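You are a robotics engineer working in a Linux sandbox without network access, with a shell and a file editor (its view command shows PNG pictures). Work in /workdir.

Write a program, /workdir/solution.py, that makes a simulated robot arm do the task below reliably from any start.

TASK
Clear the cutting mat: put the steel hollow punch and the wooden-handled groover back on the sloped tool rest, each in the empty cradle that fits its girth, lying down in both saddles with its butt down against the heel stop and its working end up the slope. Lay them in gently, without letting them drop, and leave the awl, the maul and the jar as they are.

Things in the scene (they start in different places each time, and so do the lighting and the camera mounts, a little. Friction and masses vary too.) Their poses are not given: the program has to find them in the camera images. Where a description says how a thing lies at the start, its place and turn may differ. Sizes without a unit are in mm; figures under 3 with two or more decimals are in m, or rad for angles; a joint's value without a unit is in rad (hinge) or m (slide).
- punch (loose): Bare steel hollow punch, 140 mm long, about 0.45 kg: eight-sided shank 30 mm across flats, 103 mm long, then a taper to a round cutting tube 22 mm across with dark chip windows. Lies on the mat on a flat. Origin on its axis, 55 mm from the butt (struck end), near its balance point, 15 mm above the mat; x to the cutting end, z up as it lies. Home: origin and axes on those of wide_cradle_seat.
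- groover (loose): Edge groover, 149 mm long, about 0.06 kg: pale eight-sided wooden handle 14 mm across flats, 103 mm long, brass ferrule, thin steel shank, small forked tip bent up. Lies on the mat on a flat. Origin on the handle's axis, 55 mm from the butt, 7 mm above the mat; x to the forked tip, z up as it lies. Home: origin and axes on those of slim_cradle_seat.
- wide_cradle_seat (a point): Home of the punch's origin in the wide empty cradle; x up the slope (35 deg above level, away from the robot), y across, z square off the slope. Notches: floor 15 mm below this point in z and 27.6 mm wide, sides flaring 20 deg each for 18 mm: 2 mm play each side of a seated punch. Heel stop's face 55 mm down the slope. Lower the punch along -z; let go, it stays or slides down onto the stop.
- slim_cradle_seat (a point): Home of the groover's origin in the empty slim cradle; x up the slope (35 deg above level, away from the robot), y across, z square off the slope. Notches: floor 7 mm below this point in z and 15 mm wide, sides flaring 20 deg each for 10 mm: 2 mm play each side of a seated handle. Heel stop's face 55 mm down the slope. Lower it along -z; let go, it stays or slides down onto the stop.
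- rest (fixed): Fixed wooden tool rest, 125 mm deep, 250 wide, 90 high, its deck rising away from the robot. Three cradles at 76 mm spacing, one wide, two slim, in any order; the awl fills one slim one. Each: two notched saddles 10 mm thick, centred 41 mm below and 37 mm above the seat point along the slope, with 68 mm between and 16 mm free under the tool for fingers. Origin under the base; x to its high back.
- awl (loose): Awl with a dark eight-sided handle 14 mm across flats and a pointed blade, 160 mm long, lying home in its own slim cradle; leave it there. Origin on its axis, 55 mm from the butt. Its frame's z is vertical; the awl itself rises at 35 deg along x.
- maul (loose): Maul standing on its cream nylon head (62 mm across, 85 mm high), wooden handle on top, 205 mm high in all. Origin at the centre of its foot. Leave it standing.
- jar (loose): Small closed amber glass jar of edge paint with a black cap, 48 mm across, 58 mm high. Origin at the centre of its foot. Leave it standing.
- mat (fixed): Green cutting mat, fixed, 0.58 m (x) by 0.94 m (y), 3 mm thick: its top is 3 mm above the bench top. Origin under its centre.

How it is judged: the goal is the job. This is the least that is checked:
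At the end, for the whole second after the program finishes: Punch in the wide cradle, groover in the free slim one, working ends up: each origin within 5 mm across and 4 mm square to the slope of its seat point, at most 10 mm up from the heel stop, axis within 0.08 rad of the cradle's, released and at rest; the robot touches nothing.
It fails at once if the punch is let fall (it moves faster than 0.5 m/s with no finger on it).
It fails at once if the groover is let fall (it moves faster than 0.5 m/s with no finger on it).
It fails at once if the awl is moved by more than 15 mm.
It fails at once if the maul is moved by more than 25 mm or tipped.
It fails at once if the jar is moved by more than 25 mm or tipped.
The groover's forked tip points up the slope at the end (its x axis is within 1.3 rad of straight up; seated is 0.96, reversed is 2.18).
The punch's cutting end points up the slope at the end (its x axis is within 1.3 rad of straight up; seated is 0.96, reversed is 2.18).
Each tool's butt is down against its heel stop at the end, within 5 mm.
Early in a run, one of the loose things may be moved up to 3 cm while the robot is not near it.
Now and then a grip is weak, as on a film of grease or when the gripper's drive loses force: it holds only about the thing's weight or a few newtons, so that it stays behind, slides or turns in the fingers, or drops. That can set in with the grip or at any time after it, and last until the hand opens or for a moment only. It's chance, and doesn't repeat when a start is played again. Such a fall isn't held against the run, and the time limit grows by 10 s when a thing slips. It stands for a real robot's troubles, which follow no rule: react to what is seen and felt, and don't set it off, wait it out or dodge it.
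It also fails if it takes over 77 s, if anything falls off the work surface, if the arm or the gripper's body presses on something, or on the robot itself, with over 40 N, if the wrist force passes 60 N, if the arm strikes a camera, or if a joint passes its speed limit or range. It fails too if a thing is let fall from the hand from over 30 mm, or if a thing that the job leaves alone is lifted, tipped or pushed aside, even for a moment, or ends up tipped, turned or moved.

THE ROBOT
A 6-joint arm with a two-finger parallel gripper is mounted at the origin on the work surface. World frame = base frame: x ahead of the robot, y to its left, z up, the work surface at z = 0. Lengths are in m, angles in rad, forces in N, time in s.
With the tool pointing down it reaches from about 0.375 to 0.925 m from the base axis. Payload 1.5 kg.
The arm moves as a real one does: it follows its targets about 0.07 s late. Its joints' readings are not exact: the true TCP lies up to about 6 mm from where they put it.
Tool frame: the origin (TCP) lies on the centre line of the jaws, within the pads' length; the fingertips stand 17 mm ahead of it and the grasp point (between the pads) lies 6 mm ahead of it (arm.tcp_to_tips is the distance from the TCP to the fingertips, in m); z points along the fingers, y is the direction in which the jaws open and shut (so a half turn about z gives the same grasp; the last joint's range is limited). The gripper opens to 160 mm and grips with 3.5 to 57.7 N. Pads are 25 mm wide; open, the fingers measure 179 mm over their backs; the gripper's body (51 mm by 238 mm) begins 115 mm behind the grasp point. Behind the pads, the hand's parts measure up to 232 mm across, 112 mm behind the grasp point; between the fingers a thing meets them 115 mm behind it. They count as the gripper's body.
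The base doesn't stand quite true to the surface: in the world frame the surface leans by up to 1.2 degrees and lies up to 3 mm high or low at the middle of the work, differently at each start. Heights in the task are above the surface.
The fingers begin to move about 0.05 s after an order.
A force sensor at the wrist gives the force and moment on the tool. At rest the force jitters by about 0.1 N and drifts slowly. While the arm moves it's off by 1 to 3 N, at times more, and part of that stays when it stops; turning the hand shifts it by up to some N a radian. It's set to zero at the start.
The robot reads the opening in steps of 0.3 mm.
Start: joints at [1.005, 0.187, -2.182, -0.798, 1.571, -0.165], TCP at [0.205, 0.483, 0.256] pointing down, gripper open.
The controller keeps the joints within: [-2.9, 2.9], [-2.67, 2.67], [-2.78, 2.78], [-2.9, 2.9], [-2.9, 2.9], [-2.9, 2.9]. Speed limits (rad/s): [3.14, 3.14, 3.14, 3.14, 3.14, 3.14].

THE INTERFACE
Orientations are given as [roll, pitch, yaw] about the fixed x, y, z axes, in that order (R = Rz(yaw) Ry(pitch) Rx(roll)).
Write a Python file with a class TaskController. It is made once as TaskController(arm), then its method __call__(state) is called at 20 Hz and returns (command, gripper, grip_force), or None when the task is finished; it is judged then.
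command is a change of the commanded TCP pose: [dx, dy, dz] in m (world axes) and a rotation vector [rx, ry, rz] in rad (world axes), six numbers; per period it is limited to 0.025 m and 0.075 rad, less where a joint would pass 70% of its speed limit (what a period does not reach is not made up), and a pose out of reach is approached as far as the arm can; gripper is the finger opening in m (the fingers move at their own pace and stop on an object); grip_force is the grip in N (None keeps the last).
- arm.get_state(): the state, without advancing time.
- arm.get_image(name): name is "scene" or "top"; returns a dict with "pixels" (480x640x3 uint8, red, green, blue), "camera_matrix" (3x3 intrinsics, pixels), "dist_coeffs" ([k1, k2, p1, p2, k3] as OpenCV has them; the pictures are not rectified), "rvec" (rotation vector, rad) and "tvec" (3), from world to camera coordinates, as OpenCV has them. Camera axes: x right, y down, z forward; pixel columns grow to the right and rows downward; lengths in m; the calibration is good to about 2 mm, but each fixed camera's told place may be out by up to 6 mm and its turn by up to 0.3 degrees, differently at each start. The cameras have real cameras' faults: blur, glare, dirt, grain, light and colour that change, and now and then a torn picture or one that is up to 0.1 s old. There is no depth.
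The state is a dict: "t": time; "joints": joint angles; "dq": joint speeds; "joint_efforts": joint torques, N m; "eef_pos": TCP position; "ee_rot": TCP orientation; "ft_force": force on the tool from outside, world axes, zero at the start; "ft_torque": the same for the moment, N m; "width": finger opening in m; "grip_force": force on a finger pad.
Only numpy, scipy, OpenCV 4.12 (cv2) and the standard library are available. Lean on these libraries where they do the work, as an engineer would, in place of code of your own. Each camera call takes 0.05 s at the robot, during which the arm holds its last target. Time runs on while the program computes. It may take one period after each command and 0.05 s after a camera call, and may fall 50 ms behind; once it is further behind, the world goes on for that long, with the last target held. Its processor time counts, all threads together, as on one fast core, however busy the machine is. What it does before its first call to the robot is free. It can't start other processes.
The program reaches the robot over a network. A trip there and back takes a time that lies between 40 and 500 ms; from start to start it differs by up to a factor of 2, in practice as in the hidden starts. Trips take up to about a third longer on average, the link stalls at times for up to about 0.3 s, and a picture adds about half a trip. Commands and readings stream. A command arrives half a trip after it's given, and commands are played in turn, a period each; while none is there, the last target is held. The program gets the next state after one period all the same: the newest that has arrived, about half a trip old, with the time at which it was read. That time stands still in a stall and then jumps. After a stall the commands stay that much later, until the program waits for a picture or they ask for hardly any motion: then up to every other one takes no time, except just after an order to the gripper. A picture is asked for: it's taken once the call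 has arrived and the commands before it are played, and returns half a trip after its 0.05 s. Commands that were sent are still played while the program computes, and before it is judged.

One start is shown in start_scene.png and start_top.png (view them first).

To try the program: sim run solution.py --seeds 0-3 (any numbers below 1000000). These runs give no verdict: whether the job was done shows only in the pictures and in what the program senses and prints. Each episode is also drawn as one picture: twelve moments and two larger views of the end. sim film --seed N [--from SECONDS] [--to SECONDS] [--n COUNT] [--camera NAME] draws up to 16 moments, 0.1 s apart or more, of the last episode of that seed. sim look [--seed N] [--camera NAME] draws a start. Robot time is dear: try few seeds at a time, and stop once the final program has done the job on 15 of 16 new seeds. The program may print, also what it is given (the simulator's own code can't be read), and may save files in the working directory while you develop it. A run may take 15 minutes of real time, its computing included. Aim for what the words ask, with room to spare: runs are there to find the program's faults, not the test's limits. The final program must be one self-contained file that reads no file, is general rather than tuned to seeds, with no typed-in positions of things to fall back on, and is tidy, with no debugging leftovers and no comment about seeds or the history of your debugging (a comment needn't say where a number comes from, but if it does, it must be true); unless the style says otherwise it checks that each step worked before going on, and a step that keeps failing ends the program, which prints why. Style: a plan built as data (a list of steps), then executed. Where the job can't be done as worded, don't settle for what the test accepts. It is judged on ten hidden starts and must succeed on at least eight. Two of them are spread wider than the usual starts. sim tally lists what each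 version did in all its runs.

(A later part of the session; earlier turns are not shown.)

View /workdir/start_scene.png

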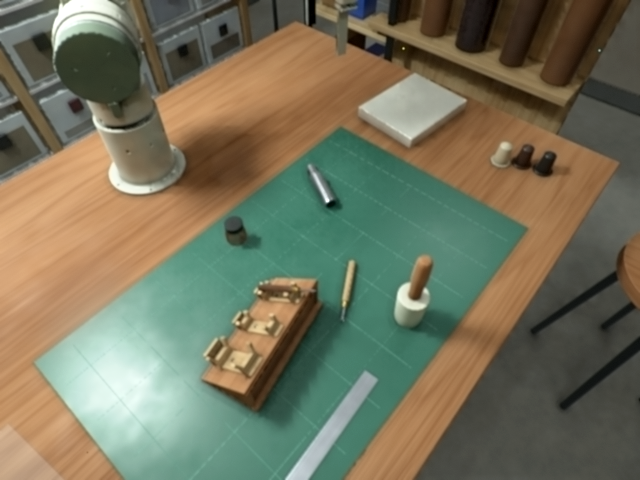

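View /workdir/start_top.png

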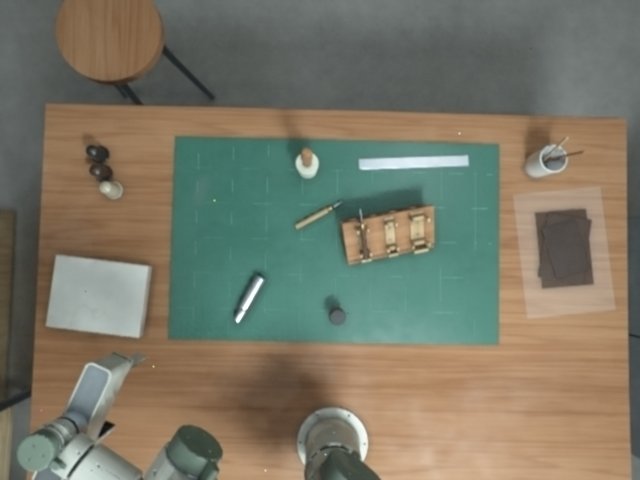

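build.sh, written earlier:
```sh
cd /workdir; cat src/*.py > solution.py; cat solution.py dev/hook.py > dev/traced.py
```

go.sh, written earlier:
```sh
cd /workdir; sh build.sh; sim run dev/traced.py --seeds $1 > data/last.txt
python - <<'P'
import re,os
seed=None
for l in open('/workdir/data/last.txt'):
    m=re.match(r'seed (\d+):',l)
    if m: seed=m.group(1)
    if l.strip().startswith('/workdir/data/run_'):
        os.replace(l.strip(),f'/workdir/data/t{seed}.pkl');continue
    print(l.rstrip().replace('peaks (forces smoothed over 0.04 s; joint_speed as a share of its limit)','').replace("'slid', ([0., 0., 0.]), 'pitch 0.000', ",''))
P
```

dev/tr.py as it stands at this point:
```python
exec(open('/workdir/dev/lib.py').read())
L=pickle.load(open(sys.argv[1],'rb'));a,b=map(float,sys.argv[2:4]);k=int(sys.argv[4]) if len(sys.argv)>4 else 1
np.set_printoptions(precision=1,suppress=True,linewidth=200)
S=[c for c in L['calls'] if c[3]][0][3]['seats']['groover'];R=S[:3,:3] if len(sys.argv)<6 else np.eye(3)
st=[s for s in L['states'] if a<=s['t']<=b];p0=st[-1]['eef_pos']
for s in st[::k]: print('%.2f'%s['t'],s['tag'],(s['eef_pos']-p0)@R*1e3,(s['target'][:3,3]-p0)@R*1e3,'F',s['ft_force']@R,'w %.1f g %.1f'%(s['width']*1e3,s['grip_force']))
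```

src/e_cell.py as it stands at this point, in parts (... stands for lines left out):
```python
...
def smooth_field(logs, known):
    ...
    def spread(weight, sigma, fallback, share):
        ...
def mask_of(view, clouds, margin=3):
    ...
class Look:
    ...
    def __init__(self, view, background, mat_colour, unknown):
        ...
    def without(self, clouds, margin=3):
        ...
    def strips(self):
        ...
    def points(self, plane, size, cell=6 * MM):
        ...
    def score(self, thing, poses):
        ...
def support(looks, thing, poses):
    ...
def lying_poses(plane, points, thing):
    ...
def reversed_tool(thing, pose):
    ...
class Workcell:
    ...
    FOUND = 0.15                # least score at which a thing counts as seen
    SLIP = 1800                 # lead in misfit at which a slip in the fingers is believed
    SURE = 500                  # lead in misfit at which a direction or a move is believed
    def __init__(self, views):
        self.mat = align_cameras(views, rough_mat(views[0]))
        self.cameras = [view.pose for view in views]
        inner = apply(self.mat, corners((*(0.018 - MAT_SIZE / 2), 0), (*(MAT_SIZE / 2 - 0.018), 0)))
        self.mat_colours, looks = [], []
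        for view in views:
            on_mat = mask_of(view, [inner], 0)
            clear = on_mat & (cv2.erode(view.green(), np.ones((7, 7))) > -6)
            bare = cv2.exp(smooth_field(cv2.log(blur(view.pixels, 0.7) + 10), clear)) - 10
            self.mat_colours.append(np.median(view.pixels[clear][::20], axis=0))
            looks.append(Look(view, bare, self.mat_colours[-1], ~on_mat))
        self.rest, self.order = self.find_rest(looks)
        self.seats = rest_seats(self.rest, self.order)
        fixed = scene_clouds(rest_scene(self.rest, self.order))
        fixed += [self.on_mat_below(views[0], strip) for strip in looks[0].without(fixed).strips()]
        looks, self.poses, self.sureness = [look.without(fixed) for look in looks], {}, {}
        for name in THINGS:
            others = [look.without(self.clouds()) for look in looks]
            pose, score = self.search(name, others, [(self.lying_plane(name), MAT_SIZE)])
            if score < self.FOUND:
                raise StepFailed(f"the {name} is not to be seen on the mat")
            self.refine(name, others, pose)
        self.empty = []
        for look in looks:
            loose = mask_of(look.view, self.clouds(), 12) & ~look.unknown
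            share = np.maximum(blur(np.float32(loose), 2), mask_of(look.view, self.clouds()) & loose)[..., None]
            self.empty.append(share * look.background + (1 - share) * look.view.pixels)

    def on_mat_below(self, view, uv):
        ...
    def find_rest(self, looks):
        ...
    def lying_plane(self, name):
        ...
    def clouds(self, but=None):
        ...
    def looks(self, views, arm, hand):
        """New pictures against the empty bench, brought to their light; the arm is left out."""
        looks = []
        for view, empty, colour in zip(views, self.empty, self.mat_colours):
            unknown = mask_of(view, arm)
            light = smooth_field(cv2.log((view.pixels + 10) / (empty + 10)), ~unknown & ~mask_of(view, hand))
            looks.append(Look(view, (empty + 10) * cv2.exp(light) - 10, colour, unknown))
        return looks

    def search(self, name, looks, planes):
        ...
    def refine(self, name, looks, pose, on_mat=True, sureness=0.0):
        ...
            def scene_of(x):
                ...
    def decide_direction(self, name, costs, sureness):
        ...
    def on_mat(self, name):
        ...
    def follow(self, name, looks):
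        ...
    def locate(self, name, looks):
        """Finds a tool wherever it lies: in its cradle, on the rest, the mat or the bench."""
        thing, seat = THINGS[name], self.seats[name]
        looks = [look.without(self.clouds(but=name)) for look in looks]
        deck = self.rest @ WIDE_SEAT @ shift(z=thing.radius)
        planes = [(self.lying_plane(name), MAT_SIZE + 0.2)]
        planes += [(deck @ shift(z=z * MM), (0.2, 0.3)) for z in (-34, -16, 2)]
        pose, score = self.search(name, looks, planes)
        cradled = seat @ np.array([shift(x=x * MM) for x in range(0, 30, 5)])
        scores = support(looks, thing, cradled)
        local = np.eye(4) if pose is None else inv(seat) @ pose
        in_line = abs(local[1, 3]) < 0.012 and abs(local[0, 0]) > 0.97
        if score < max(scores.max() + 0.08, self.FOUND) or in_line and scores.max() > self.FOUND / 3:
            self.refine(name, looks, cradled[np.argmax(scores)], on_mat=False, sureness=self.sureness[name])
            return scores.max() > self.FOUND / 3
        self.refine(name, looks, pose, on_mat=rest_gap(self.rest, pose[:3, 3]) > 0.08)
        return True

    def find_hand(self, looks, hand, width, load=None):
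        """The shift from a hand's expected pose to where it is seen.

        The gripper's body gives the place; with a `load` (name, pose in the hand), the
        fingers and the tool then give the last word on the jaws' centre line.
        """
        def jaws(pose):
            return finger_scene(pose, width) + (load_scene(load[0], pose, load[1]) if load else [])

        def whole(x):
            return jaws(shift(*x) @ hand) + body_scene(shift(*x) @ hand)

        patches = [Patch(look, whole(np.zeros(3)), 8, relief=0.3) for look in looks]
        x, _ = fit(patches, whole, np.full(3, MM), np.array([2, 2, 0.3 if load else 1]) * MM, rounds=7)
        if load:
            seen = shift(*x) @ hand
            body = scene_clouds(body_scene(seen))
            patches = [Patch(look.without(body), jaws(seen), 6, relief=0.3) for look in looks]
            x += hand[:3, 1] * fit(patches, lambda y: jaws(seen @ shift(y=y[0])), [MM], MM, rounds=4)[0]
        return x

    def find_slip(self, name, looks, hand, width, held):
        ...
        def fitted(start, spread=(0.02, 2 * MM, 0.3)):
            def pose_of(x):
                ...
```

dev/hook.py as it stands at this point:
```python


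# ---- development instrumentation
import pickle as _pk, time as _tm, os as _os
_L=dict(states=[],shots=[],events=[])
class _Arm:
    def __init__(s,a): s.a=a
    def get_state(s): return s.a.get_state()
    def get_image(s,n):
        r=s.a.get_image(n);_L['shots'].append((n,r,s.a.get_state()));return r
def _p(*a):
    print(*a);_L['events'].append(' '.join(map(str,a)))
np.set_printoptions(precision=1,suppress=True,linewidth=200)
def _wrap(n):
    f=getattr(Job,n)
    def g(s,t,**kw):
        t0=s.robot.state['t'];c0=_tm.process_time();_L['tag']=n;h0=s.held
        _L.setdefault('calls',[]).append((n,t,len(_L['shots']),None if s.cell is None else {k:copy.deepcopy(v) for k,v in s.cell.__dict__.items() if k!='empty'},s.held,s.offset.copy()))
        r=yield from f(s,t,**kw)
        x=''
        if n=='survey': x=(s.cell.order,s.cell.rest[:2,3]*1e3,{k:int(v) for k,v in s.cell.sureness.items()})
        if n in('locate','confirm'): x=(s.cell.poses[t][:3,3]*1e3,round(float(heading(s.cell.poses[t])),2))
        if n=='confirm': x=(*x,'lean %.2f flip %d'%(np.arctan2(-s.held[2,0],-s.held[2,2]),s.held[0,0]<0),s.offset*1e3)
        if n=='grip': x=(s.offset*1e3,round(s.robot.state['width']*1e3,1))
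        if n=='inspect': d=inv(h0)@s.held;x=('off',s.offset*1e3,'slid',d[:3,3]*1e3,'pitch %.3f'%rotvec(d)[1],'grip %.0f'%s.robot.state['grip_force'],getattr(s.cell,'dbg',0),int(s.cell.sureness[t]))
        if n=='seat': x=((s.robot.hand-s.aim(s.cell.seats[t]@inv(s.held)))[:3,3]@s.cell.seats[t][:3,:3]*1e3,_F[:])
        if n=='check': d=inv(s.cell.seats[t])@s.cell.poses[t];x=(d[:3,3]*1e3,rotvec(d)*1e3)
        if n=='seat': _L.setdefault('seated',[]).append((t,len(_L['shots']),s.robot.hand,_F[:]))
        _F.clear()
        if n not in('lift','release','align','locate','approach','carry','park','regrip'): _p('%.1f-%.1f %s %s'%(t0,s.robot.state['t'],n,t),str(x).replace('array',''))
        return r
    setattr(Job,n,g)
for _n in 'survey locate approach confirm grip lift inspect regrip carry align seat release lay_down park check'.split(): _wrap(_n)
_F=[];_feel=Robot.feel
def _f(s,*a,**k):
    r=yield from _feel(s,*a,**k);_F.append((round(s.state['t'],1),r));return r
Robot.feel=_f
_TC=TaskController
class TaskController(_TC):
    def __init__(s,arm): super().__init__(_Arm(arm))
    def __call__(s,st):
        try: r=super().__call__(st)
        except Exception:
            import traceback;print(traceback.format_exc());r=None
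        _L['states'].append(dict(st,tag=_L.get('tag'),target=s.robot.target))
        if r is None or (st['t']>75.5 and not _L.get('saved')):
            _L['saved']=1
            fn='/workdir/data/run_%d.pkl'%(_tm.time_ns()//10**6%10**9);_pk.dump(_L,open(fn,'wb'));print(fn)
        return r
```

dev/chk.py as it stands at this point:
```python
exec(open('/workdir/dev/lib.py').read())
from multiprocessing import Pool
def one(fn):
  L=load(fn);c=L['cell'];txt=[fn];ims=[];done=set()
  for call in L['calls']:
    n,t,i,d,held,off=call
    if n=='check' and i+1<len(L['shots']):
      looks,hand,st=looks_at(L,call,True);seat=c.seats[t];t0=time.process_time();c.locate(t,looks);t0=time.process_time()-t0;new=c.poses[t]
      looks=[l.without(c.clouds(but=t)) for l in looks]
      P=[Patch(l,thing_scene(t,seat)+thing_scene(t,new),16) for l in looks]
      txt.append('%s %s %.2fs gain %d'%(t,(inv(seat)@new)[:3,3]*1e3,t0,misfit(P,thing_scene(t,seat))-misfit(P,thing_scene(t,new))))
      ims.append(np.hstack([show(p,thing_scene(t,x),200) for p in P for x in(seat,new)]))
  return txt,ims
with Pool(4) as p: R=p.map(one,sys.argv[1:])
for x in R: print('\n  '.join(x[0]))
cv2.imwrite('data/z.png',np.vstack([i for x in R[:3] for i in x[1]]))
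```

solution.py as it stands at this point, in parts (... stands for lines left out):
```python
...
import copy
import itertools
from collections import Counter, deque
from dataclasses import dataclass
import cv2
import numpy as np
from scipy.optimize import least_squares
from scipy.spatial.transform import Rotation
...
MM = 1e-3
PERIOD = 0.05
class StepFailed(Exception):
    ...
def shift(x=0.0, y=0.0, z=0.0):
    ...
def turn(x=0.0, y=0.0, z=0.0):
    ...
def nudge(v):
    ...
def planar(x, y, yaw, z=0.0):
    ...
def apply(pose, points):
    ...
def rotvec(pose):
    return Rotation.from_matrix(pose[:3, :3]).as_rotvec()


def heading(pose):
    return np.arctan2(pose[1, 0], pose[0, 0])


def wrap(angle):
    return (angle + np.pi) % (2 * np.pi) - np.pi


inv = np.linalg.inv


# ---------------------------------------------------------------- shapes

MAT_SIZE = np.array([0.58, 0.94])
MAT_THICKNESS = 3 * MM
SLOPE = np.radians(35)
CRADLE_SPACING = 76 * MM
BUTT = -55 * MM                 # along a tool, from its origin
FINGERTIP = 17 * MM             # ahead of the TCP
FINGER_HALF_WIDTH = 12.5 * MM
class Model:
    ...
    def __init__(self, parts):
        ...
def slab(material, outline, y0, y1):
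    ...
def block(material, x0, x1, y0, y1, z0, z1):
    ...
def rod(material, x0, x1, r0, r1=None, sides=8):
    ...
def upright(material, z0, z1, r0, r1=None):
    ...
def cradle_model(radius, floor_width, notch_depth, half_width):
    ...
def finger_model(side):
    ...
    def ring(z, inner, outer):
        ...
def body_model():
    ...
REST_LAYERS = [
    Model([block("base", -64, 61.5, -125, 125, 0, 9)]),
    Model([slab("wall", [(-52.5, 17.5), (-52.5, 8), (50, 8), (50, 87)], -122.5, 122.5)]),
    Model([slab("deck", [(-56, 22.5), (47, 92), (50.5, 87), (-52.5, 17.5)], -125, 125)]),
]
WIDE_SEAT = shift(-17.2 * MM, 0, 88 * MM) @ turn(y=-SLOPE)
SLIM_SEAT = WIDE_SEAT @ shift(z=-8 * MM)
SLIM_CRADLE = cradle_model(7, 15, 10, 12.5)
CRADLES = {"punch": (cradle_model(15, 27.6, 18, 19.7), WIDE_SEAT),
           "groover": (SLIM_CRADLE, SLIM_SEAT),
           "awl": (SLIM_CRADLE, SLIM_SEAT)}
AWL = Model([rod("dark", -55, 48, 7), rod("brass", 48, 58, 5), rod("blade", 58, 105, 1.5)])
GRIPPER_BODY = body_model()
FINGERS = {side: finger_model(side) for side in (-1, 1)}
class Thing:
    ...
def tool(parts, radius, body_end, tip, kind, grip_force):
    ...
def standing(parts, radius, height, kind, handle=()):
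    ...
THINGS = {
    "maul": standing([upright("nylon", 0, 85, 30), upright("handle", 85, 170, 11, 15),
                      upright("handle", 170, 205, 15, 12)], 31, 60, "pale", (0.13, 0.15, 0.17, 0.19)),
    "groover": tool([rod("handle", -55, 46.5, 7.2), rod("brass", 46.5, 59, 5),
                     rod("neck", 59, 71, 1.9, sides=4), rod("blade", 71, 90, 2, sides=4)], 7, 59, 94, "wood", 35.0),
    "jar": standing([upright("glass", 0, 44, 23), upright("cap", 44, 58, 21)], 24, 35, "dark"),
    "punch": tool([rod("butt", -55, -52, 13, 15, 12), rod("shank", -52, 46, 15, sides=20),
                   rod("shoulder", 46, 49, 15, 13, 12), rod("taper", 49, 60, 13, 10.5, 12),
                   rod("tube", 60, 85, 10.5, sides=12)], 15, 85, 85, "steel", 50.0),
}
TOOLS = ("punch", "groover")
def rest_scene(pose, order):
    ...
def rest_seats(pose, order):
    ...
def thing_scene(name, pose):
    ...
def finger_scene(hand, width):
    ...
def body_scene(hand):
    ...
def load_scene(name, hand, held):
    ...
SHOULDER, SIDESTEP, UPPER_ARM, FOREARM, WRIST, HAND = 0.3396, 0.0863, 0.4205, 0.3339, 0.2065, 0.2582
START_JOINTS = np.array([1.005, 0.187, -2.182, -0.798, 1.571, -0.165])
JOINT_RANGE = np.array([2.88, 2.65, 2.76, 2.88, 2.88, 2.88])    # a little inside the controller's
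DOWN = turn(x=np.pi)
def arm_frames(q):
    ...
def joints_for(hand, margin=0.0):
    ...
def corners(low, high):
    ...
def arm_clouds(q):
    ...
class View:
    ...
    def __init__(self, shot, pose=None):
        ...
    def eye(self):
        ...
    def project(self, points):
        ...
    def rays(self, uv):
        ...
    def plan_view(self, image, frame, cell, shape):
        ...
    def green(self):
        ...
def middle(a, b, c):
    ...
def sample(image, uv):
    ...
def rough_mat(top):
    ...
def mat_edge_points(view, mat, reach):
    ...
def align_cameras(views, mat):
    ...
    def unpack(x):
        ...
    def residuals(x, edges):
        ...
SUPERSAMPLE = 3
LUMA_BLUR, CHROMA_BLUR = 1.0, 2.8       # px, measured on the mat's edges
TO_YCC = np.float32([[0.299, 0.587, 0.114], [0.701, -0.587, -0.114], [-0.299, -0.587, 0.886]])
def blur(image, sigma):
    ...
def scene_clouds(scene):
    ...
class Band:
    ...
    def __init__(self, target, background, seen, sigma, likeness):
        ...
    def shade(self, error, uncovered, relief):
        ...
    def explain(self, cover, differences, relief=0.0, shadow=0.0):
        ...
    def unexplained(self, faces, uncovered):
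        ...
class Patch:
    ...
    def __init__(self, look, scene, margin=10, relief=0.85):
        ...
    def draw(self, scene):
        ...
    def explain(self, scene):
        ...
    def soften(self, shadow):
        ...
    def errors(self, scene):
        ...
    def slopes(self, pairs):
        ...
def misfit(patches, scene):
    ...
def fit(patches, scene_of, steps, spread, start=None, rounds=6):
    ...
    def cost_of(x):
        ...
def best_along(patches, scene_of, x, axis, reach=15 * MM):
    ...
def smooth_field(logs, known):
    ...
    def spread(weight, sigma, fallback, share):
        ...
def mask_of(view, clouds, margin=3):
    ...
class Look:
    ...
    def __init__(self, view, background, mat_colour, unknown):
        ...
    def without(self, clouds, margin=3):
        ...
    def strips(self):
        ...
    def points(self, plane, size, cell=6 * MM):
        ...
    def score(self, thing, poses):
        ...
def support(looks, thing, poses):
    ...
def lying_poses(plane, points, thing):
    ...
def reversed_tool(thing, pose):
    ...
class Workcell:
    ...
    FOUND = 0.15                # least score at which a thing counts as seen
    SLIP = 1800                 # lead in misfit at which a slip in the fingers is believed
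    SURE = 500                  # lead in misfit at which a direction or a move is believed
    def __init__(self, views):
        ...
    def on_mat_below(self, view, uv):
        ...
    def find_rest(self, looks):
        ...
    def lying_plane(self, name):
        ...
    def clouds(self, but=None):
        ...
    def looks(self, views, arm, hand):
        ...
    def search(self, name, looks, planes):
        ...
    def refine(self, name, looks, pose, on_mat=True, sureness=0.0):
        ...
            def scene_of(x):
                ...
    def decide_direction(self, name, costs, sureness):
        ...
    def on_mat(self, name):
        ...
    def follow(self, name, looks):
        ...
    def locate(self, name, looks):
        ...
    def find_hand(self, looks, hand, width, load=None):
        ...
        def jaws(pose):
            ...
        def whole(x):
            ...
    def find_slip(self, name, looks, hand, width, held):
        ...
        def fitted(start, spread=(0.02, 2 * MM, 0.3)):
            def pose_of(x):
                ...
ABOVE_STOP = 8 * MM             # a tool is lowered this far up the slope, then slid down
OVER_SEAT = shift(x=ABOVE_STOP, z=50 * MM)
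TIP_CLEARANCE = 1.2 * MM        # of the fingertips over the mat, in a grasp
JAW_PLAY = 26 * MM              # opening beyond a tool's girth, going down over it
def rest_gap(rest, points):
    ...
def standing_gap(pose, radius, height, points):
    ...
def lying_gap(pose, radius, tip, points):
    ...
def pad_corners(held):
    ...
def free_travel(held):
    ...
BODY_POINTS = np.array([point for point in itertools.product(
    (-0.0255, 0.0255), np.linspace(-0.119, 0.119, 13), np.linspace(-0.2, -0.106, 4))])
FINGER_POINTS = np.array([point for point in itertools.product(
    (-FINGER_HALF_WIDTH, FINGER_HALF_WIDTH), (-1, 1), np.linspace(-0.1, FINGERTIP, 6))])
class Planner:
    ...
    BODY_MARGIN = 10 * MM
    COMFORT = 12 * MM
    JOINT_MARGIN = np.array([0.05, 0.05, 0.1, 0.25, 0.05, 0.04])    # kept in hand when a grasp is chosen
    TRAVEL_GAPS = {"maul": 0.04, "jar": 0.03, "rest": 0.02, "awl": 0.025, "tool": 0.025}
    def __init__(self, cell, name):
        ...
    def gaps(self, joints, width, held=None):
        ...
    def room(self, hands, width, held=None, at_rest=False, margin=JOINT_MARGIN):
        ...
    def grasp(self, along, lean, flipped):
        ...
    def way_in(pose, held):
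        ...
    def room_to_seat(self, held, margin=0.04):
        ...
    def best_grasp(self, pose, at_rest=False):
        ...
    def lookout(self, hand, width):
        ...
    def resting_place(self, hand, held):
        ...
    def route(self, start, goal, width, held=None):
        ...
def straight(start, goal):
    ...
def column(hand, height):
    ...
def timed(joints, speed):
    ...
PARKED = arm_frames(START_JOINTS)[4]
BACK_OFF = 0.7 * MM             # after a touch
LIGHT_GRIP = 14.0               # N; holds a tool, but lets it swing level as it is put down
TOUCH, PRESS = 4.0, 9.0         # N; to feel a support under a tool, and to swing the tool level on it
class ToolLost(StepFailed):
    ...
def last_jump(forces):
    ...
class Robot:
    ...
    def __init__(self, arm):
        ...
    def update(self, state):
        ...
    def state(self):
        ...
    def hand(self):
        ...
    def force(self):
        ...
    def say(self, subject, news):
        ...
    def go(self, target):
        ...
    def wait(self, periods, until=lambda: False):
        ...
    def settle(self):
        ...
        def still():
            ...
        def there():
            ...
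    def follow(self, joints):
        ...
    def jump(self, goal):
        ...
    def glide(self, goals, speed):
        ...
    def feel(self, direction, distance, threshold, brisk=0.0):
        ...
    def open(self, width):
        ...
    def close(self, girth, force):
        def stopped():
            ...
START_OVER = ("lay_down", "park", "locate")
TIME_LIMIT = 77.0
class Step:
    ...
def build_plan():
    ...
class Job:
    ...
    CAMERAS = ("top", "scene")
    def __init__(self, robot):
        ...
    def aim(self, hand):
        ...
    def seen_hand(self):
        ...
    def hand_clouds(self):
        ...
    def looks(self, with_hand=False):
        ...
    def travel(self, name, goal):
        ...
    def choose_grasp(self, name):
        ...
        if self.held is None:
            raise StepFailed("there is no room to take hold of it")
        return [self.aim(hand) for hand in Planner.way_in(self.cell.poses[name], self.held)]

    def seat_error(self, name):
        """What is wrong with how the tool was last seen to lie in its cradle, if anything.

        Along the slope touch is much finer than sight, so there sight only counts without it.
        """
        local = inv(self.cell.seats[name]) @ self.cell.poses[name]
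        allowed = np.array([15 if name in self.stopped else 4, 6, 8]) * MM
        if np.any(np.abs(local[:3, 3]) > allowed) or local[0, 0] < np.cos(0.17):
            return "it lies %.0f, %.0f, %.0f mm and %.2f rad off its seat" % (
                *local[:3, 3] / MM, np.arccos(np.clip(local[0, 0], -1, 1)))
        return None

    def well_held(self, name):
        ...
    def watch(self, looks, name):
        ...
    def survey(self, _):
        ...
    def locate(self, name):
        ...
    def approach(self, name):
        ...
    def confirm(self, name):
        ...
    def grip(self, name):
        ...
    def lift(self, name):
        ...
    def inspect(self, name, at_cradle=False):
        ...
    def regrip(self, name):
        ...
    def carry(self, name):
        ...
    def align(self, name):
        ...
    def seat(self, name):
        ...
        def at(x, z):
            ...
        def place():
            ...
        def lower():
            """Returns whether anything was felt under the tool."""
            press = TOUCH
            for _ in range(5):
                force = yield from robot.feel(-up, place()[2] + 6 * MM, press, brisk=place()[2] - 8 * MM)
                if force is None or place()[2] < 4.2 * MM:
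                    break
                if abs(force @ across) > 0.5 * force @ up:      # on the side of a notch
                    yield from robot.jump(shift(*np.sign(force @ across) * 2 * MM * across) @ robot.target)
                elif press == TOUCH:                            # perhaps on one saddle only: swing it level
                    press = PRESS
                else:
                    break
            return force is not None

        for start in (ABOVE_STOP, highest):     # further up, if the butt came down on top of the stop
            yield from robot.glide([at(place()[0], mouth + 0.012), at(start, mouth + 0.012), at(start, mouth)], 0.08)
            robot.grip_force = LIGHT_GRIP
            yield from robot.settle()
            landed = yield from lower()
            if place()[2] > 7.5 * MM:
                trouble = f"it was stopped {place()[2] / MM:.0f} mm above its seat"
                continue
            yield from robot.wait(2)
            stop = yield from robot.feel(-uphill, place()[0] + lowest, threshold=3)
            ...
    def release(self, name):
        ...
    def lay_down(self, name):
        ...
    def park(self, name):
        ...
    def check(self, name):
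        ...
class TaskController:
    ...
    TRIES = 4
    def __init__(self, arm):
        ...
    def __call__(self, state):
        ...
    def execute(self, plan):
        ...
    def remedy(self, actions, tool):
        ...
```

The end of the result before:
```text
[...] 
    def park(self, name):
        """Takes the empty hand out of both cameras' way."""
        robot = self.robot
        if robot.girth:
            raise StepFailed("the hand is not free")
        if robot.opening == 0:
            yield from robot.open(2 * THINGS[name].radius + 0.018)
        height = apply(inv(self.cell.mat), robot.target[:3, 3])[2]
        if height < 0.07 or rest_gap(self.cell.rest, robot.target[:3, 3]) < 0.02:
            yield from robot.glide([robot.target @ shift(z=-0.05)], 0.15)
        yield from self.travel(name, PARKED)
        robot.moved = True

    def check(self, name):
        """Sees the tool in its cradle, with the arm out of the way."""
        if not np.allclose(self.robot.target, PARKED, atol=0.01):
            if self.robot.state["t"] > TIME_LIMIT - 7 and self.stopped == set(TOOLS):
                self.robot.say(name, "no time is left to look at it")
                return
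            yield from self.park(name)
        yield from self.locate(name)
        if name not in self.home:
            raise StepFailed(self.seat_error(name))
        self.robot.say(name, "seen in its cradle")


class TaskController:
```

```bash
cd /workdir && export OPENBLAS_NUM_THREADS=1; python - <<'E'
exec(open('dev/sub.py').read())
sub('src/a_geom.py',[("def wrap(angle):\n    return (angle + np.pi) % (2 * np.pi) - np.pi\n\n\n","")])
sub('dev/lib.py',[("def show(","wrap=lambda a:(a+np.pi)%(2*np.pi)-np.pi\ndef show(")])
sub('src/g_task.py',[("Along the slope touch is much finer than sight, so there sight only counts without it.","Along the slope touch is much finer than sight, so sight is given leeway once the stop was felt.")])
E
sh build.sh; sim run solution.py --seeds 200-203
```

```text
seed 200: stopped at 77.00 s: out of time (77.0 s, 6.82 s of it while the program computed)
  peaks (forces smoothed over 0.04 s; joint_speed as a share of its limit): {'wrist_N': 18.31, 'joint_speed': 0.53}
  printed:
    23.9 s, punch: heel stop felt, -3, -0, 2 mm from where it was expected
    47.1 s, groover: heel stop felt, -4, -0, 1 mm from where it was expected
    51.6 s, punch: seen in its cradle
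    51.6 s, groover: 'check' failed: it lies -181, 657, 36 mm and 2.52 rad off its seat
    60.4 s, groover: 'grip' failed: the fingers closed to 1 mm, not on its flats
    71.6 s, groover: 'grip' failed: the fingers closed to 1 mm, not on its flats
seed 201: ran (49.09 s, 5.72 s of it while the program computed)
  peaks (forces smoothed over 0.04 s; joint_speed as a share of its limit): {'wrist_N': 22.59, 'joint_speed': 0.54}
  printed:
    23.1 s, punch: heel stop felt, -2, -0, 1 mm from where it was expected
    42.9 s, groover: heel stop felt, 2, -0, 2 mm from where it was expected
    47.4 s, punch: seen in its cradle
    47.4 s, groover: seen in its cradle
    47.4 s, job: finished
seed 202: ran (64.18 s, 7.22 s of it while the program computed)
  peaks (forces smoothed over 0.04 s; joint_speed as a share of its limit): {'wrist_N': 23.25, 'joint_speed': 0.34}
  printed:
    10.8 s, punch: 'lift' failed: it slipped out of the fingers
    36.5 s, punch: heel stop felt, -9, -0, 2 mm from where it was expected
    57.6 s, groover: heel stop felt, 3, -0, 1 mm from where it was expected
    62.4 s, punch: seen in its cradle
    62.4 s, groover: seen in its cradle
    62.4 s, job: finished
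seed 203: ran (53.71 s, 5.79 s of it while the program computed)
  peaks (forces smoothed over 0.04 s; joint_speed as a share of its limit): {'wrist_N': 19.39, 'joint_speed': 0.54}
  printed:
    25.8 s, punch: heel stop felt, -5, 0, 2 mm from where it was expected
    47.3 s, groover: heel stop felt, -4, 0, 1 mm from where it was expected
    51.9 s, punch: seen in its cradle
    51.9 s, groover: seen in its cradle
    51.9 s, job: finished
seed 200 drawn, picture: /workdir/pics/film_28_200.png
seed 201 drawn, picture: /workdir/pics/film_28_201.png
seed 202 drawn, picture: /workdir/pics/film_28_202.png
seed 203 drawn, picture: /workdir/pics/film_28_203.png
4 run
```

View /workdir/pics/film_28_200.png

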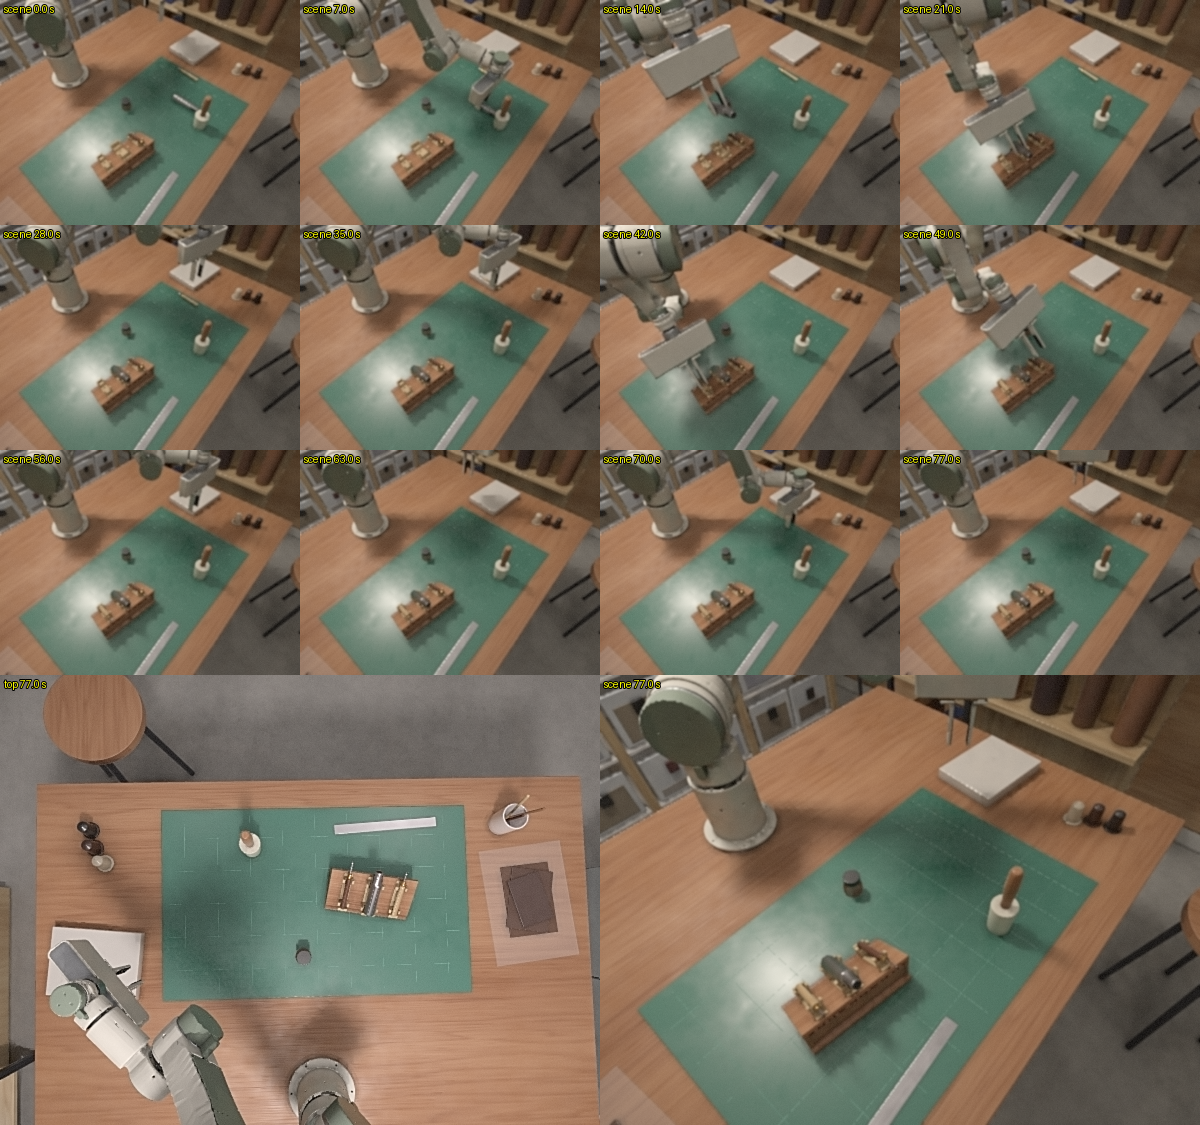

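```bash
cd /workdir && export OPENBLAS_NUM_THREADS=1; python - <<'E'
exec(open('dev/sub.py').read())
sub('src/e_cell.py',[
("        self.empty = []\n","        self.empty, self.blind = [], []     # each view without the loose things, and where that can't be had\n"),
("(1 - share) * look.view.pixels)\n","(1 - share) * look.view.pixels)\n            self.blind.append(mask_of(look.view, self.clouds(), 5) & look.unknown)\n"),
('''        for view, empty, colour in zip(views, self.empty, self.mat_colours):
            unknown = mask_of(view, arm)
''','''        for view, empty, blind, colour in zip(views, self.empty, self.blind, self.mat_colours):
            unknown = blind | mask_of(view, arm)
'''),
(("        local = np.eye(4) if pose is None","    def find_hand"),'''        if score > self.FOUND:
            local, off_rest = inv(seat) @ pose, rest_gap(self.rest, pose[:3, 3]) > 0.08
            in_line = abs(local[1, 3]) < 0.012 and abs(local[0, 0]) > 0.97
            if scores.max() < self.FOUND / 3 or score > scores.max() + (0.25 if off_rest or in_line else 0.08):
                self.refine(name, looks, pose, on_mat=off_rest)
                return True
        self.refine(name, looks, cradled[np.argmax(scores)], on_mat=False, sureness=self.sureness[name])
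        return scores.max() > self.FOUND / 3

''')])
sub('dev/hook.py',[("if k!='empty'","if k not in('empty','blind')")])
E
cp dev/hook.py dev/hook0.py; python dev/chk.py data/s29.pkl data/s39.pkl data/s43.pkl data/s20.pkl data/s6.pkl data/s4.pkl data/r3.pkl data/t39.pkl data/t29.pkl data/t3.pkl;  python - <<'E'
exec(open('/workdir/dev/lib.py').read())
L=load('data/fall3.pkl');c=L['cell']
call=[x for x in L['calls'] if x[0]=='check'][0];looks,hand,st=looks_at(L,call,True)
print(c.locate('groover',looks),c.poses['groover'][:3,3])
E
sh dev/go.sh 200
```

View /workdir/pics/film_28_202.png

```text
data/s29.pkl
  punch [-9.65 -0.99  1.39] 0.22s gain 837
  punch [-9.32 -0.96  1.04] 0.20s gain 909
data/s39.pkl
  punch [-0.61  0.02  1.89] 0.20s gain 451
  groover [11.08  0.27 -0.5 ] 0.11s gain 352
data/s43.pkl
  punch [-0.64 -0.58  1.62] 0.23s gain 784
  groover [ 5.39 -1.21  3.02] 0.10s gain 216
data/s20.pkl
  punch [ 0.3  -1.67  1.84] 0.22s gain 1051
  groover [ 3.21  0.37 -0.15] 0.11s gain 202
data/s6.pkl
  punch [-1.89 -0.41 -1.95] 0.25s gain 1136
  groover [ 2.05 -0.44 -0.8 ] 0.12s gain 199
data/s4.pkl
  punch [-2.66 -0.6  -3.81] 0.29s gain 636
  groover [-0.48 -0.63 -1.52] 0.13s gain 371
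data/r3.pkl
  punch [-0.7  -1.54  2.74] 0.22s gain 1251
  groover [ 3.34 -0.39  0.7 ] 0.10s gain 137
data/t39.pkl
  punch [-0.53 -0.38  1.68] 0.30s gain 450
data/t29.pkl
  punch [-8.16 -0.41  0.88] 0.22s gain 887
data/t3.pkl
  punch [ 0.35 -1.09  3.57] 0.21s gain 841
True [ 0.36 -0.2   0.  ]
seed 200: ran (52.88 s, 5.18 s of it while the program computed)
  : {'wrist_N': 17.52, 'joint_speed': 0.53}
  printed:
    0.0-2.9 survey None (('awl', 'punch', 'groover'), ([ 588.5, -160. ]), {'maul': 0, 'groover': 577, 'jar': 0, 'punch': 2819})
    4.4-6.3 confirm punch (([607.2, 220.6,  19.6]), -0.02, 'lean 0.15 flip 0', ([ 0.7, -0.2,  3.6]))
    6.3-10.2 grip punch (([ 0.7, -0.2,  4.1]), 29.9)
    11.2-12.1 inspect punch ('off', ([ 0.7, -0.2,  4.1]), 'grip 49', 0, 2819)
    14.5-15.9 inspect punch ('off', ([-0.3, -3. ,  4.6]), 'grip 49', 0, 2819)
    23.6 s, punch: heel stop felt, 1, -0, 2 mm from where it was expected
    15.9-23.6 seat punch (([ 0.4, -0.1,  2.3]), [(21.0, ([-4.2,  1.8,  4. ])), (23.6, ([ 0.4, -0.5,  8.3]))])
    27.7-28.9 confirm groover (([512. , 436.4,   8.8]), 3.04, 'lean 0.00 flip 0', ([-0.6,  1.4,  5.8]))
    28.9-32.5 grip groover (([-0.5,  1.4,  3.1]), 13.7)
    33.5-34.5 inspect groover ('off', ([-0.5,  1.4,  3.1]), 'grip 35', 0, 577)
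    37.9-39.3 inspect groover ('off', ([-0.6, -4.7,  3.5]), 'grip 35', 0, 577)
    46.3 s, groover: heel stop felt, -4, 0, 1 mm from where it was expected
    39.3-46.3 seat groover (([-4.3, -0.3,  1.3]), [(43.5, ([-6.4,  2. ,  6. ])), (46.3, ([ 4.3, -1.2,  0.2]))])
    51.0 s, punch: seen in its cradle
    47.4-51.0 check punch (([-0.8, -0.9, -0.7]), ([  0. ,   0.3, -10.9]))
    51.0 s, groover: seen in its cradle
    51.0-51.0 check groover (([ 0.4, -0.2, -1.7]), ([  0. , -21. ,  -7.5]))
    51.0 s, job: finished
seed 200 drawn, picture: /workdir/pics/film_29_200.png
1 run
```

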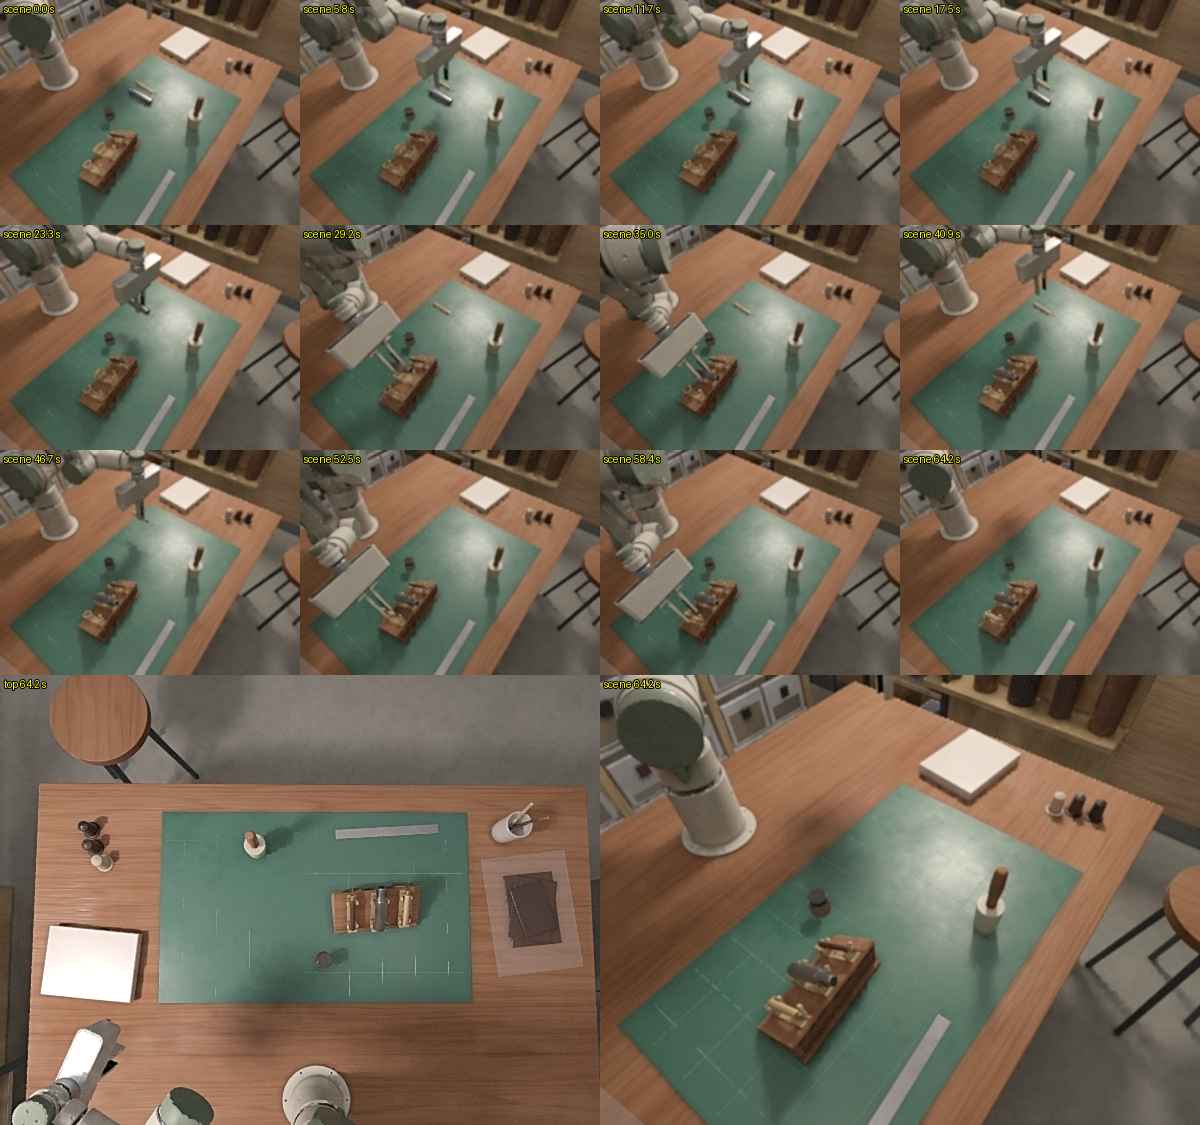

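```bash
cd /workdir && export OPENBLAS_NUM_THREADS=1; python dev/tr.py data/t200.pkl 20.2 24.3 1
```

```text
20.23 seat [ 7.7 -0.1  0.8] [ 7.5 -0.2 -1. ] F [-1.4  0.  -5.3] w 30.1 g 13.8
20.29 seat [ 7.7 -0.1  0.4] [ 7.5 -0.2 -1.3] F [-1.5  0.1 -5.3] w 30.1 g 13.8
20.33 seat [ 7.7 -0.   0.1] [ 7.5 -0.2 -1.6] F [-1.5  0.1 -5.1] w 30.1 g 13.8
20.38 seat [ 7.7 -0.  -0.2] [ 7.5 -0.2 -2. ] F [-1.5  0.2 -5.2] w 30.1 g 13.8
20.43 seat [ 7.7 -0.  -0.5] [ 7.5 -0.2 -2.3] F [-1.4  0.2 -5. ] w 30.1 g 13.8
20.49 seat [ 7.7 -0.1 -0.9] [ 7.5 -0.2 -2.6] F [-1.3  0.3 -4.9] w 30.1 g 13.8
20.53 seat [ 7.7 -0.  -1.2] [ 7.5 -0.2 -2.9] F [-1.4  0.2 -5.1] w 30.1 g 13.8
20.57 seat [ 7.7  0.  -1.4] [ 7.5 -0.2 -3.2] F [-1.5  0.2 -5.1] w 30.1 g 13.8
20.62 seat [ 7.7  0.1 -1.7] [ 7.5 -0.2 -3.6] F [-1.6  0.5 -4.3] w 30.1 g 13.7
20.69 seat [ 7.8  0.2 -2. ] [ 7.5 -0.2 -1.3] F [-2.6  1.   0.5] w 30.1 g 13.7
20.73 seat [ 7.8  0.2 -2. ] [ 7.5 -0.2 -1.3] F [-3.4  1.4  4.5] w 30.1 g 13.7
20.78 seat [ 7.8  0.2 -2. ] [ 7.5 -0.2 -1.3] F [-4.3  1.7  9.1] w 30.1 g 13.7
20.84 seat [ 7.9  0.2 -2.1] [ 7.5 -0.2 -1.3] F [-5.   2.1 13.3] w 30.1 g 13.8
20.88 seat [ 7.9  0.2 -2.1] [ 7.5 -0.2 -1.3] F [-5.4  2.  15.5] w 30.1 g 13.8
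20.94 seat [ 7.9  0.2 -2. ] [ 7.5 -0.2 -1.3] F [-2.4  0.9  3.8] w 30.1 g 13.8
20.99 seat [ 7.9  0.2 -1.9] [ 7.5 -0.2 -1.3] F [-1.   0.2 -4.5] w 30.1 g 13.8
21.03 seat [ 7.9  0.2 -1.8] [ 7.5 -0.2 -1.3] F [-1.4  0.2 -4.7] w 30.1 g 13.8
21.09 seat [ 7.8  0.2 -1.9] [ 7.5 -0.2 -1.3] F [-1.2  0.3 -4.5] w 30.1 g 13.8
21.13 seat [ 7.8  0.2 -1.8] [ 7.2 -0.2 -1.3] F [-1.2  0.2 -4.5] w 30.1 g 13.8
21.18 seat [ 7.7  0.2 -1.8] [ 6.8 -0.2 -1.3] F [-1.1  0.1 -4.7] w 30.1 g 13.8
21.22 seat [ 7.6  0.2 -1.8] [ 6.5 -0.2 -1.3] F [-1.2  0.2 -4.9] w 30.1 g 13.8
21.28 seat [ 7.5  0.2 -1.7] [ 6.2 -0.2 -1.3] F [-1.3  0.2 -5. ] w 30.1 g 13.8
21.34 seat [ 7.3  0.3 -1.7] [ 5.9 -0.2 -1.3] F [-1.4  0.2 -5.1] w 30.1 g 13.8
21.39 seat [ 7.   0.4 -1.6] [ 5.5 -0.2 -1.3] F [-1.7  0.2 -5.2] w 30.1 g 13.8
21.43 seat [ 6.9  0.4 -1.4] [ 5.2 -0.2 -1.3] F [-1.5  0.3 -5. ] w 30.1 g 13.8
21.49 seat [ 6.9  0.2 -1.2] [ 4.9 -0.2 -1.3] F [-1.1  0.4 -4.9] w 30.1 g 13.8
21.53 seat [ 6.7  0.2 -1.1] [ 4.6 -0.2 -1.3] F [-1.2  0.3 -5. ] w 30.1 g 13.8
21.58 seat [ 6.2  0.1 -1.2] [ 4.2 -0.2 -1.3] F [-1.3  0.4 -5.2] w 30.1 g 13.8
21.64 seat [ 5.7  0.  -1.2] [ 3.9 -0.2 -1.3] F [-1.3  0.3 -5.1] w 30.1 g 13.8
21.69 seat [ 5.3 -0.  -1.3] [ 3.6 -0.2 -1.3] F [-1.5  0.3 -5.3] w 30.1 g 13.8
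21.74 seat [ 5.  -0.  -1.3] [ 3.3 -0.2 -1.3] F [-1.4  0.3 -5.2] w 30.1 g 13.8
21.78 seat [ 4.8 -0.  -1.3] [ 2.9 -0.2 -1.3] F [-1.3 -0.5 -4.7] w 29.9 g 13.9
21.84 seat [ 4.8 -0.1 -0.9] [ 2.6 -0.2 -1.3] F [-1.5 -0.2 -3.9] w 29.9 g 14.0
21.89 seat [ 4.7 -0.1 -1. ] [ 2.4 -0.2 -1.3] F [-0.7  0.2 -2.7] w 29.9 g 14.0
21.93 seat [ 4.4 -0.2 -1. ] [ 2.1 -0.2 -1.3] F [-0.9  0.2 -2.2] w 29.9 g 14.0
21.98 seat [ 4.1 -0.1 -1. ] [ 1.8 -0.2 -1.3] F [-0.9  0.2 -1.7] w 29.9 g 14.0
22.03 seat [ 3.7 -0.2 -1. ] [ 1.5 -0.2 -1.3] F [-0.6  0.3 -1.1] w 29.9 g 14.0
22.08 seat [ 3.4 -0.2 -1. ] [ 1.1 -0.2 -1.3] F [-0.6  0.2 -0.8] w 29.9 g 14.0
22.13 seat [ 3.1 -0.2 -1. ] [ 0.8 -0.2 -1.3] F [-0.4  0.4 -0.5] w 29.9 g 14.0
22.18 seat [ 2.9 -0.2 -1. ] [ 0.6 -0.2 -1.3] F [-0.2  0.3 -0.1] w 29.9 g 14.0
22.23 seat [ 2.6 -0.2 -1. ] [ 0.3 -0.2 -1.3] F [0.  0.3 0.5] w 29.9 g 14.0
22.28 seat [ 2.2 -0.2 -1. ] [-0.  -0.2 -1.3] F [0.1 0.2 0.9] w 29.9 g 14.0
22.34 seat [ 1.9 -0.2 -1. ] [-0.4 -0.2 -1.3] F [-0.   0.2  1.5] w 29.9 g 14.0
22.39 seat [ 1.5 -0.2 -1. ] [-0.7 -0.2 -1.3] F [0.2 0.  2. ] w 29.9 g 14.0
22.43 seat [ 1.3 -0.2 -1. ] [-1.  -0.2 -1.3] F [0.2 0.1 2.3] w 29.9 g 14.0
22.49 seat [ 1.  -0.2 -1. ] [-1.3 -0.2 -1.3] F [0.3 0.2 2.8] w 29.9 g 14.0
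22.52 seat [ 0.8 -0.2 -1. ] [-1.5 -0.2 -1.3] F [0.3 0.2 3.1] w 29.9 g 14.0
22.59 seat [ 0.4 -0.2 -1. ] [-1.9 -0.2 -1.3] F [0.6 0.3 3.5] w 29.9 g 14.0
22.63 seat [ 0.1 -0.2 -1. ] [-2.2 -0.2 -1.3] F [0.5 0.2 3.9] w 29.9 g 14.0
22.68 seat [-0.2 -0.2 -1. ] [-2.5 -0.2 -1.3] F [0.6 0.1 4.4] w 29.9 g 14.0
22.73 seat [-0.2 -0.2 -1. ] [-2.6 -0.2 -1.3] F [ 2.  -0.1  3.2] w 29.9 g 14.0
22.79 seat [-0.2 -0.2 -1. ] [-2.6 -0.2 -1.3] F [ 3.  -0.   2.8] w 29.9 g 14.0
22.84 seat [-0.2 -0.2 -0.9] [ 0.5 -0.2 -1.3] F [ 4.1 -0.3  2. ] w 29.9 g 14.0
22.88 seat [-0.3 -0.2 -0.9] [ 0.5 -0.2 -1.3] F [ 5.1 -0.3  1.4] w 29.9 g 14.0
22.94 seat [-0.3 -0.2 -0.9] [ 0.5 -0.2 -1.3] F [ 6.8 -0.4  0.7] w 29.9 g 14.0
22.98 seat [-0.3 -0.2 -0.9] [ 0.5 -0.2 -1.3] F [ 7.4 -0.7  0.4] w 29.9 g 14.0
23.03 seat [-0.3 -0.2 -1. ] [ 0.5 -0.2 -1.3] F [ 7.5 -0.4  4.4] w 29.9 g 14.0
23.09 seat [-0.2 -0.2 -1. ] [ 0.5 -0.2 -1.3] F [2.2 0.7 5.3] w 29.9 g 14.0
23.13 seat [-0.2 -0.2 -1. ] [ 0.5 -0.2 -1.3] F [2.  0.8 5.7] w 29.9 g 14.0
23.18 seat [-0.2 -0.2 -1. ] [ 0.5 -0.2 -1.3] F [1.9 1.  4.9] w 29.9 g 14.0
23.23 seat [-0.2 -0.2 -1. ] [ 0.5 -0.2 -1.3] F [2.2 0.9 5.8] w 29.9 g 14.0
23.28 seat [-0.2 -0.2 -1. ] [ 0.5 -0.2 -1.3] F [2.1 1.  5.5] w 29.9 g 14.0
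23.34 seat [-0.2 -0.2 -1. ] [ 0.5 -0.2 -1.3] F [2.1 1.1 5.6] w 29.9 g 14.0
23.38 seat [-0.2 -0.2 -1. ] [ 0.5 -0.2 -1.3] F [2.1 0.9 5.7] w 29.9 g 14.0
23.44 seat [-0.2 -0.2 -1. ] [ 0.5 -0.2 -1.3] F [2.1 0.9 5.7] w 29.9 g 14.0
23.49 seat [-0.2 -0.2 -1. ] [ 0.5 -0.2 -1.3] F [2.1 0.9 5.6] w 29.9 g 14.0
23.53 seat [-0.2 -0.2 -1. ] [ 0.5 -0.2 -1.3] F [2.1 1.  5.6] w 29.9 g 14.0
23.57 release [-0.2 -0.2 -1. ] [ 0.5 -0.2 -1.3] F [2.2 1.  5.7] w 29.9 g 14.0
23.63 release [-0.2 -0.2 -1. ] [ 0.5 -0.2 -1.3] F [2.2 1.1 5.7] w 29.9 g 14.0
23.68 release [-0.2 -0.2 -1. ] [ 0.5 -0.2 -1.3] F [2.2 1.  5.7] w 29.9 g 14.0
23.73 release [-0.2 -0.2 -1. ] [ 0.5 -0.2 -1.3] F [2.1 1.  5.7] w 29.9 g 14.0
23.79 release [-0.7 -0.4 -1.3] [ 0.5 -0.2 -1.3] F [ 1.8  0.  -1. ] w 31.2 g 0.0
23.82 release [-1.5 -0.5 -1.7] [ 0.5 -0.2 -1.3] F [ 1.3  0.3 -1.2] w 35.4 g 0.0
23.88 release [-1.6 -0.5 -1.7] [ 0.5 -0.2 -1.3] F [ 1.7  0.  -0.9] w 43.8 g 0.0
23.93 release [-1.2 -0.4 -1.8] [ 0.5 -0.2 -1.1] F [ 2.  -0.1 -0.7] w 46.6 g 0.0
23.98 release [-1.4 -0.4 -1.9] [ 0.5 -0.2 -0.5] F [ 1.4  0.  -1.1] w 47.4 g 0.0
24.02 release [-1.  -0.3 -1.9] [ 0.5 -0.2  1.2] F [ 1.8  0.1 -0.7] w 47.7 g 0.0
24.07 release [-0.8 -0.2 -1.9] [ 0.5 -0.2  4.2] F [ 1.9  0.1 -0.7] w 48.0 g 0.0
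24.13 release [-0.8 -0.1 -1.9] [ 0.6 -0.2  8.7] F [ 1.6  0.2 -0.8] w 48.0 g 0.0
24.19 release [-0.5 -0.1 -1.7] [ 0.6 -0.3 14.5] F [ 1.6  0.3 -1.1] w 48.0 g 0.0
24.23 release [-0.1 -0.1 -1.4] [ 0.7 -0.3 21.2] F [ 1.7  0.1 -1.4] w 48.0 g 0.0
24.27 release [0. 0. 0.] [ 0.6 -0.3 27.9] F [ 1.6 -0.1 -1.5] w 48.0 g 0.0
```

```bash
cd /workdir && export OPENBLAS_NUM_THREADS=1; python - <<'E'
exec(open('dev/sub.py').read())
sub('src/g_task.py',[("            yield from robot.wait(2)\n            stop =","            yield from robot.jump(shift(*0.5 * MM * up) @ robot.target)     # so that it does not drag\n            yield from robot.wait(1)\n            stop =")])
E
sh build.sh; awk 'length>120{print FNR}' solution.py; sim run solution.py --seeds 204-207 | grep -v "^  printed"
```

```text
seed 204: ran (54.68 s, 6.38 s of it while the program computed)
  peaks (forces smoothed over 0.04 s; joint_speed as a share of its limit): {'wrist_N': 30.87, 'joint_speed': 0.54}
    26.0 s, punch: heel stop felt, -1, -0, 3 mm from where it was expected
    48.6 s, groover: heel stop felt, -6, -0, -6 mm from where it was expected
    52.9 s, punch: seen in its cradle
    52.9 s, groover: seen in its cradle
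    52.9 s, job: finished
seed 205: ran (53.78 s, 6.17 s of it while the program computed)
  peaks (forces smoothed over 0.04 s; joint_speed as a share of its limit): {'wrist_N': 22.45, 'joint_speed': 0.53}
    27.6 s, punch: heel stop felt, -2, 0, 6 mm from where it was expected
    47.5 s, groover: heel stop felt, 2, -0, 3 mm from where it was expected
    52.0 s, punch: seen in its cradle
    52.0 s, groover: seen in its cradle
    52.0 s, job: finished
seed 206: ran (55.6 s, 5.73 s of it while the program computed)
  peaks (forces smoothed over 0.04 s; joint_speed as a share of its limit): {'wrist_N': 23.44, 'joint_speed': 0.47}
    25.0 s, punch: heel stop felt, 2, 0, 2 mm from where it was expected
    49.3 s, groover: heel stop felt, -7, 0, -5 mm from where it was expected
    54.0 s, punch: seen in its cradle
    54.0 s, groover: seen in its cradle
    54.0 s, job: finished
seed 207: ran (54.76 s, 5.65 s of it while the program computed)
  peaks (forces smoothed over 0.04 s; joint_speed as a share of its limit): {'wrist_N': 26.31, 'joint_speed': 0.54}
    26.7 s, punch: heel stop felt, 2, -0, 2 mm from where it was expected
    48.5 s, groover: heel stop felt, -0, 0, 2 mm from where it was expected
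    53.0 s, punch: seen in its cradle
    53.0 s, groover: seen in its cradle
    53.0 s, job: finished
seed 204 drawn, picture: /workdir/pics/film_33_204.png
seed 205 drawn, picture: /workdir/pics/film_33_205.png
seed 206 drawn, picture: /workdir/pics/film_33_206.png
seed 207 drawn, picture: /workdir/pics/film_33_207.png
4 run
```

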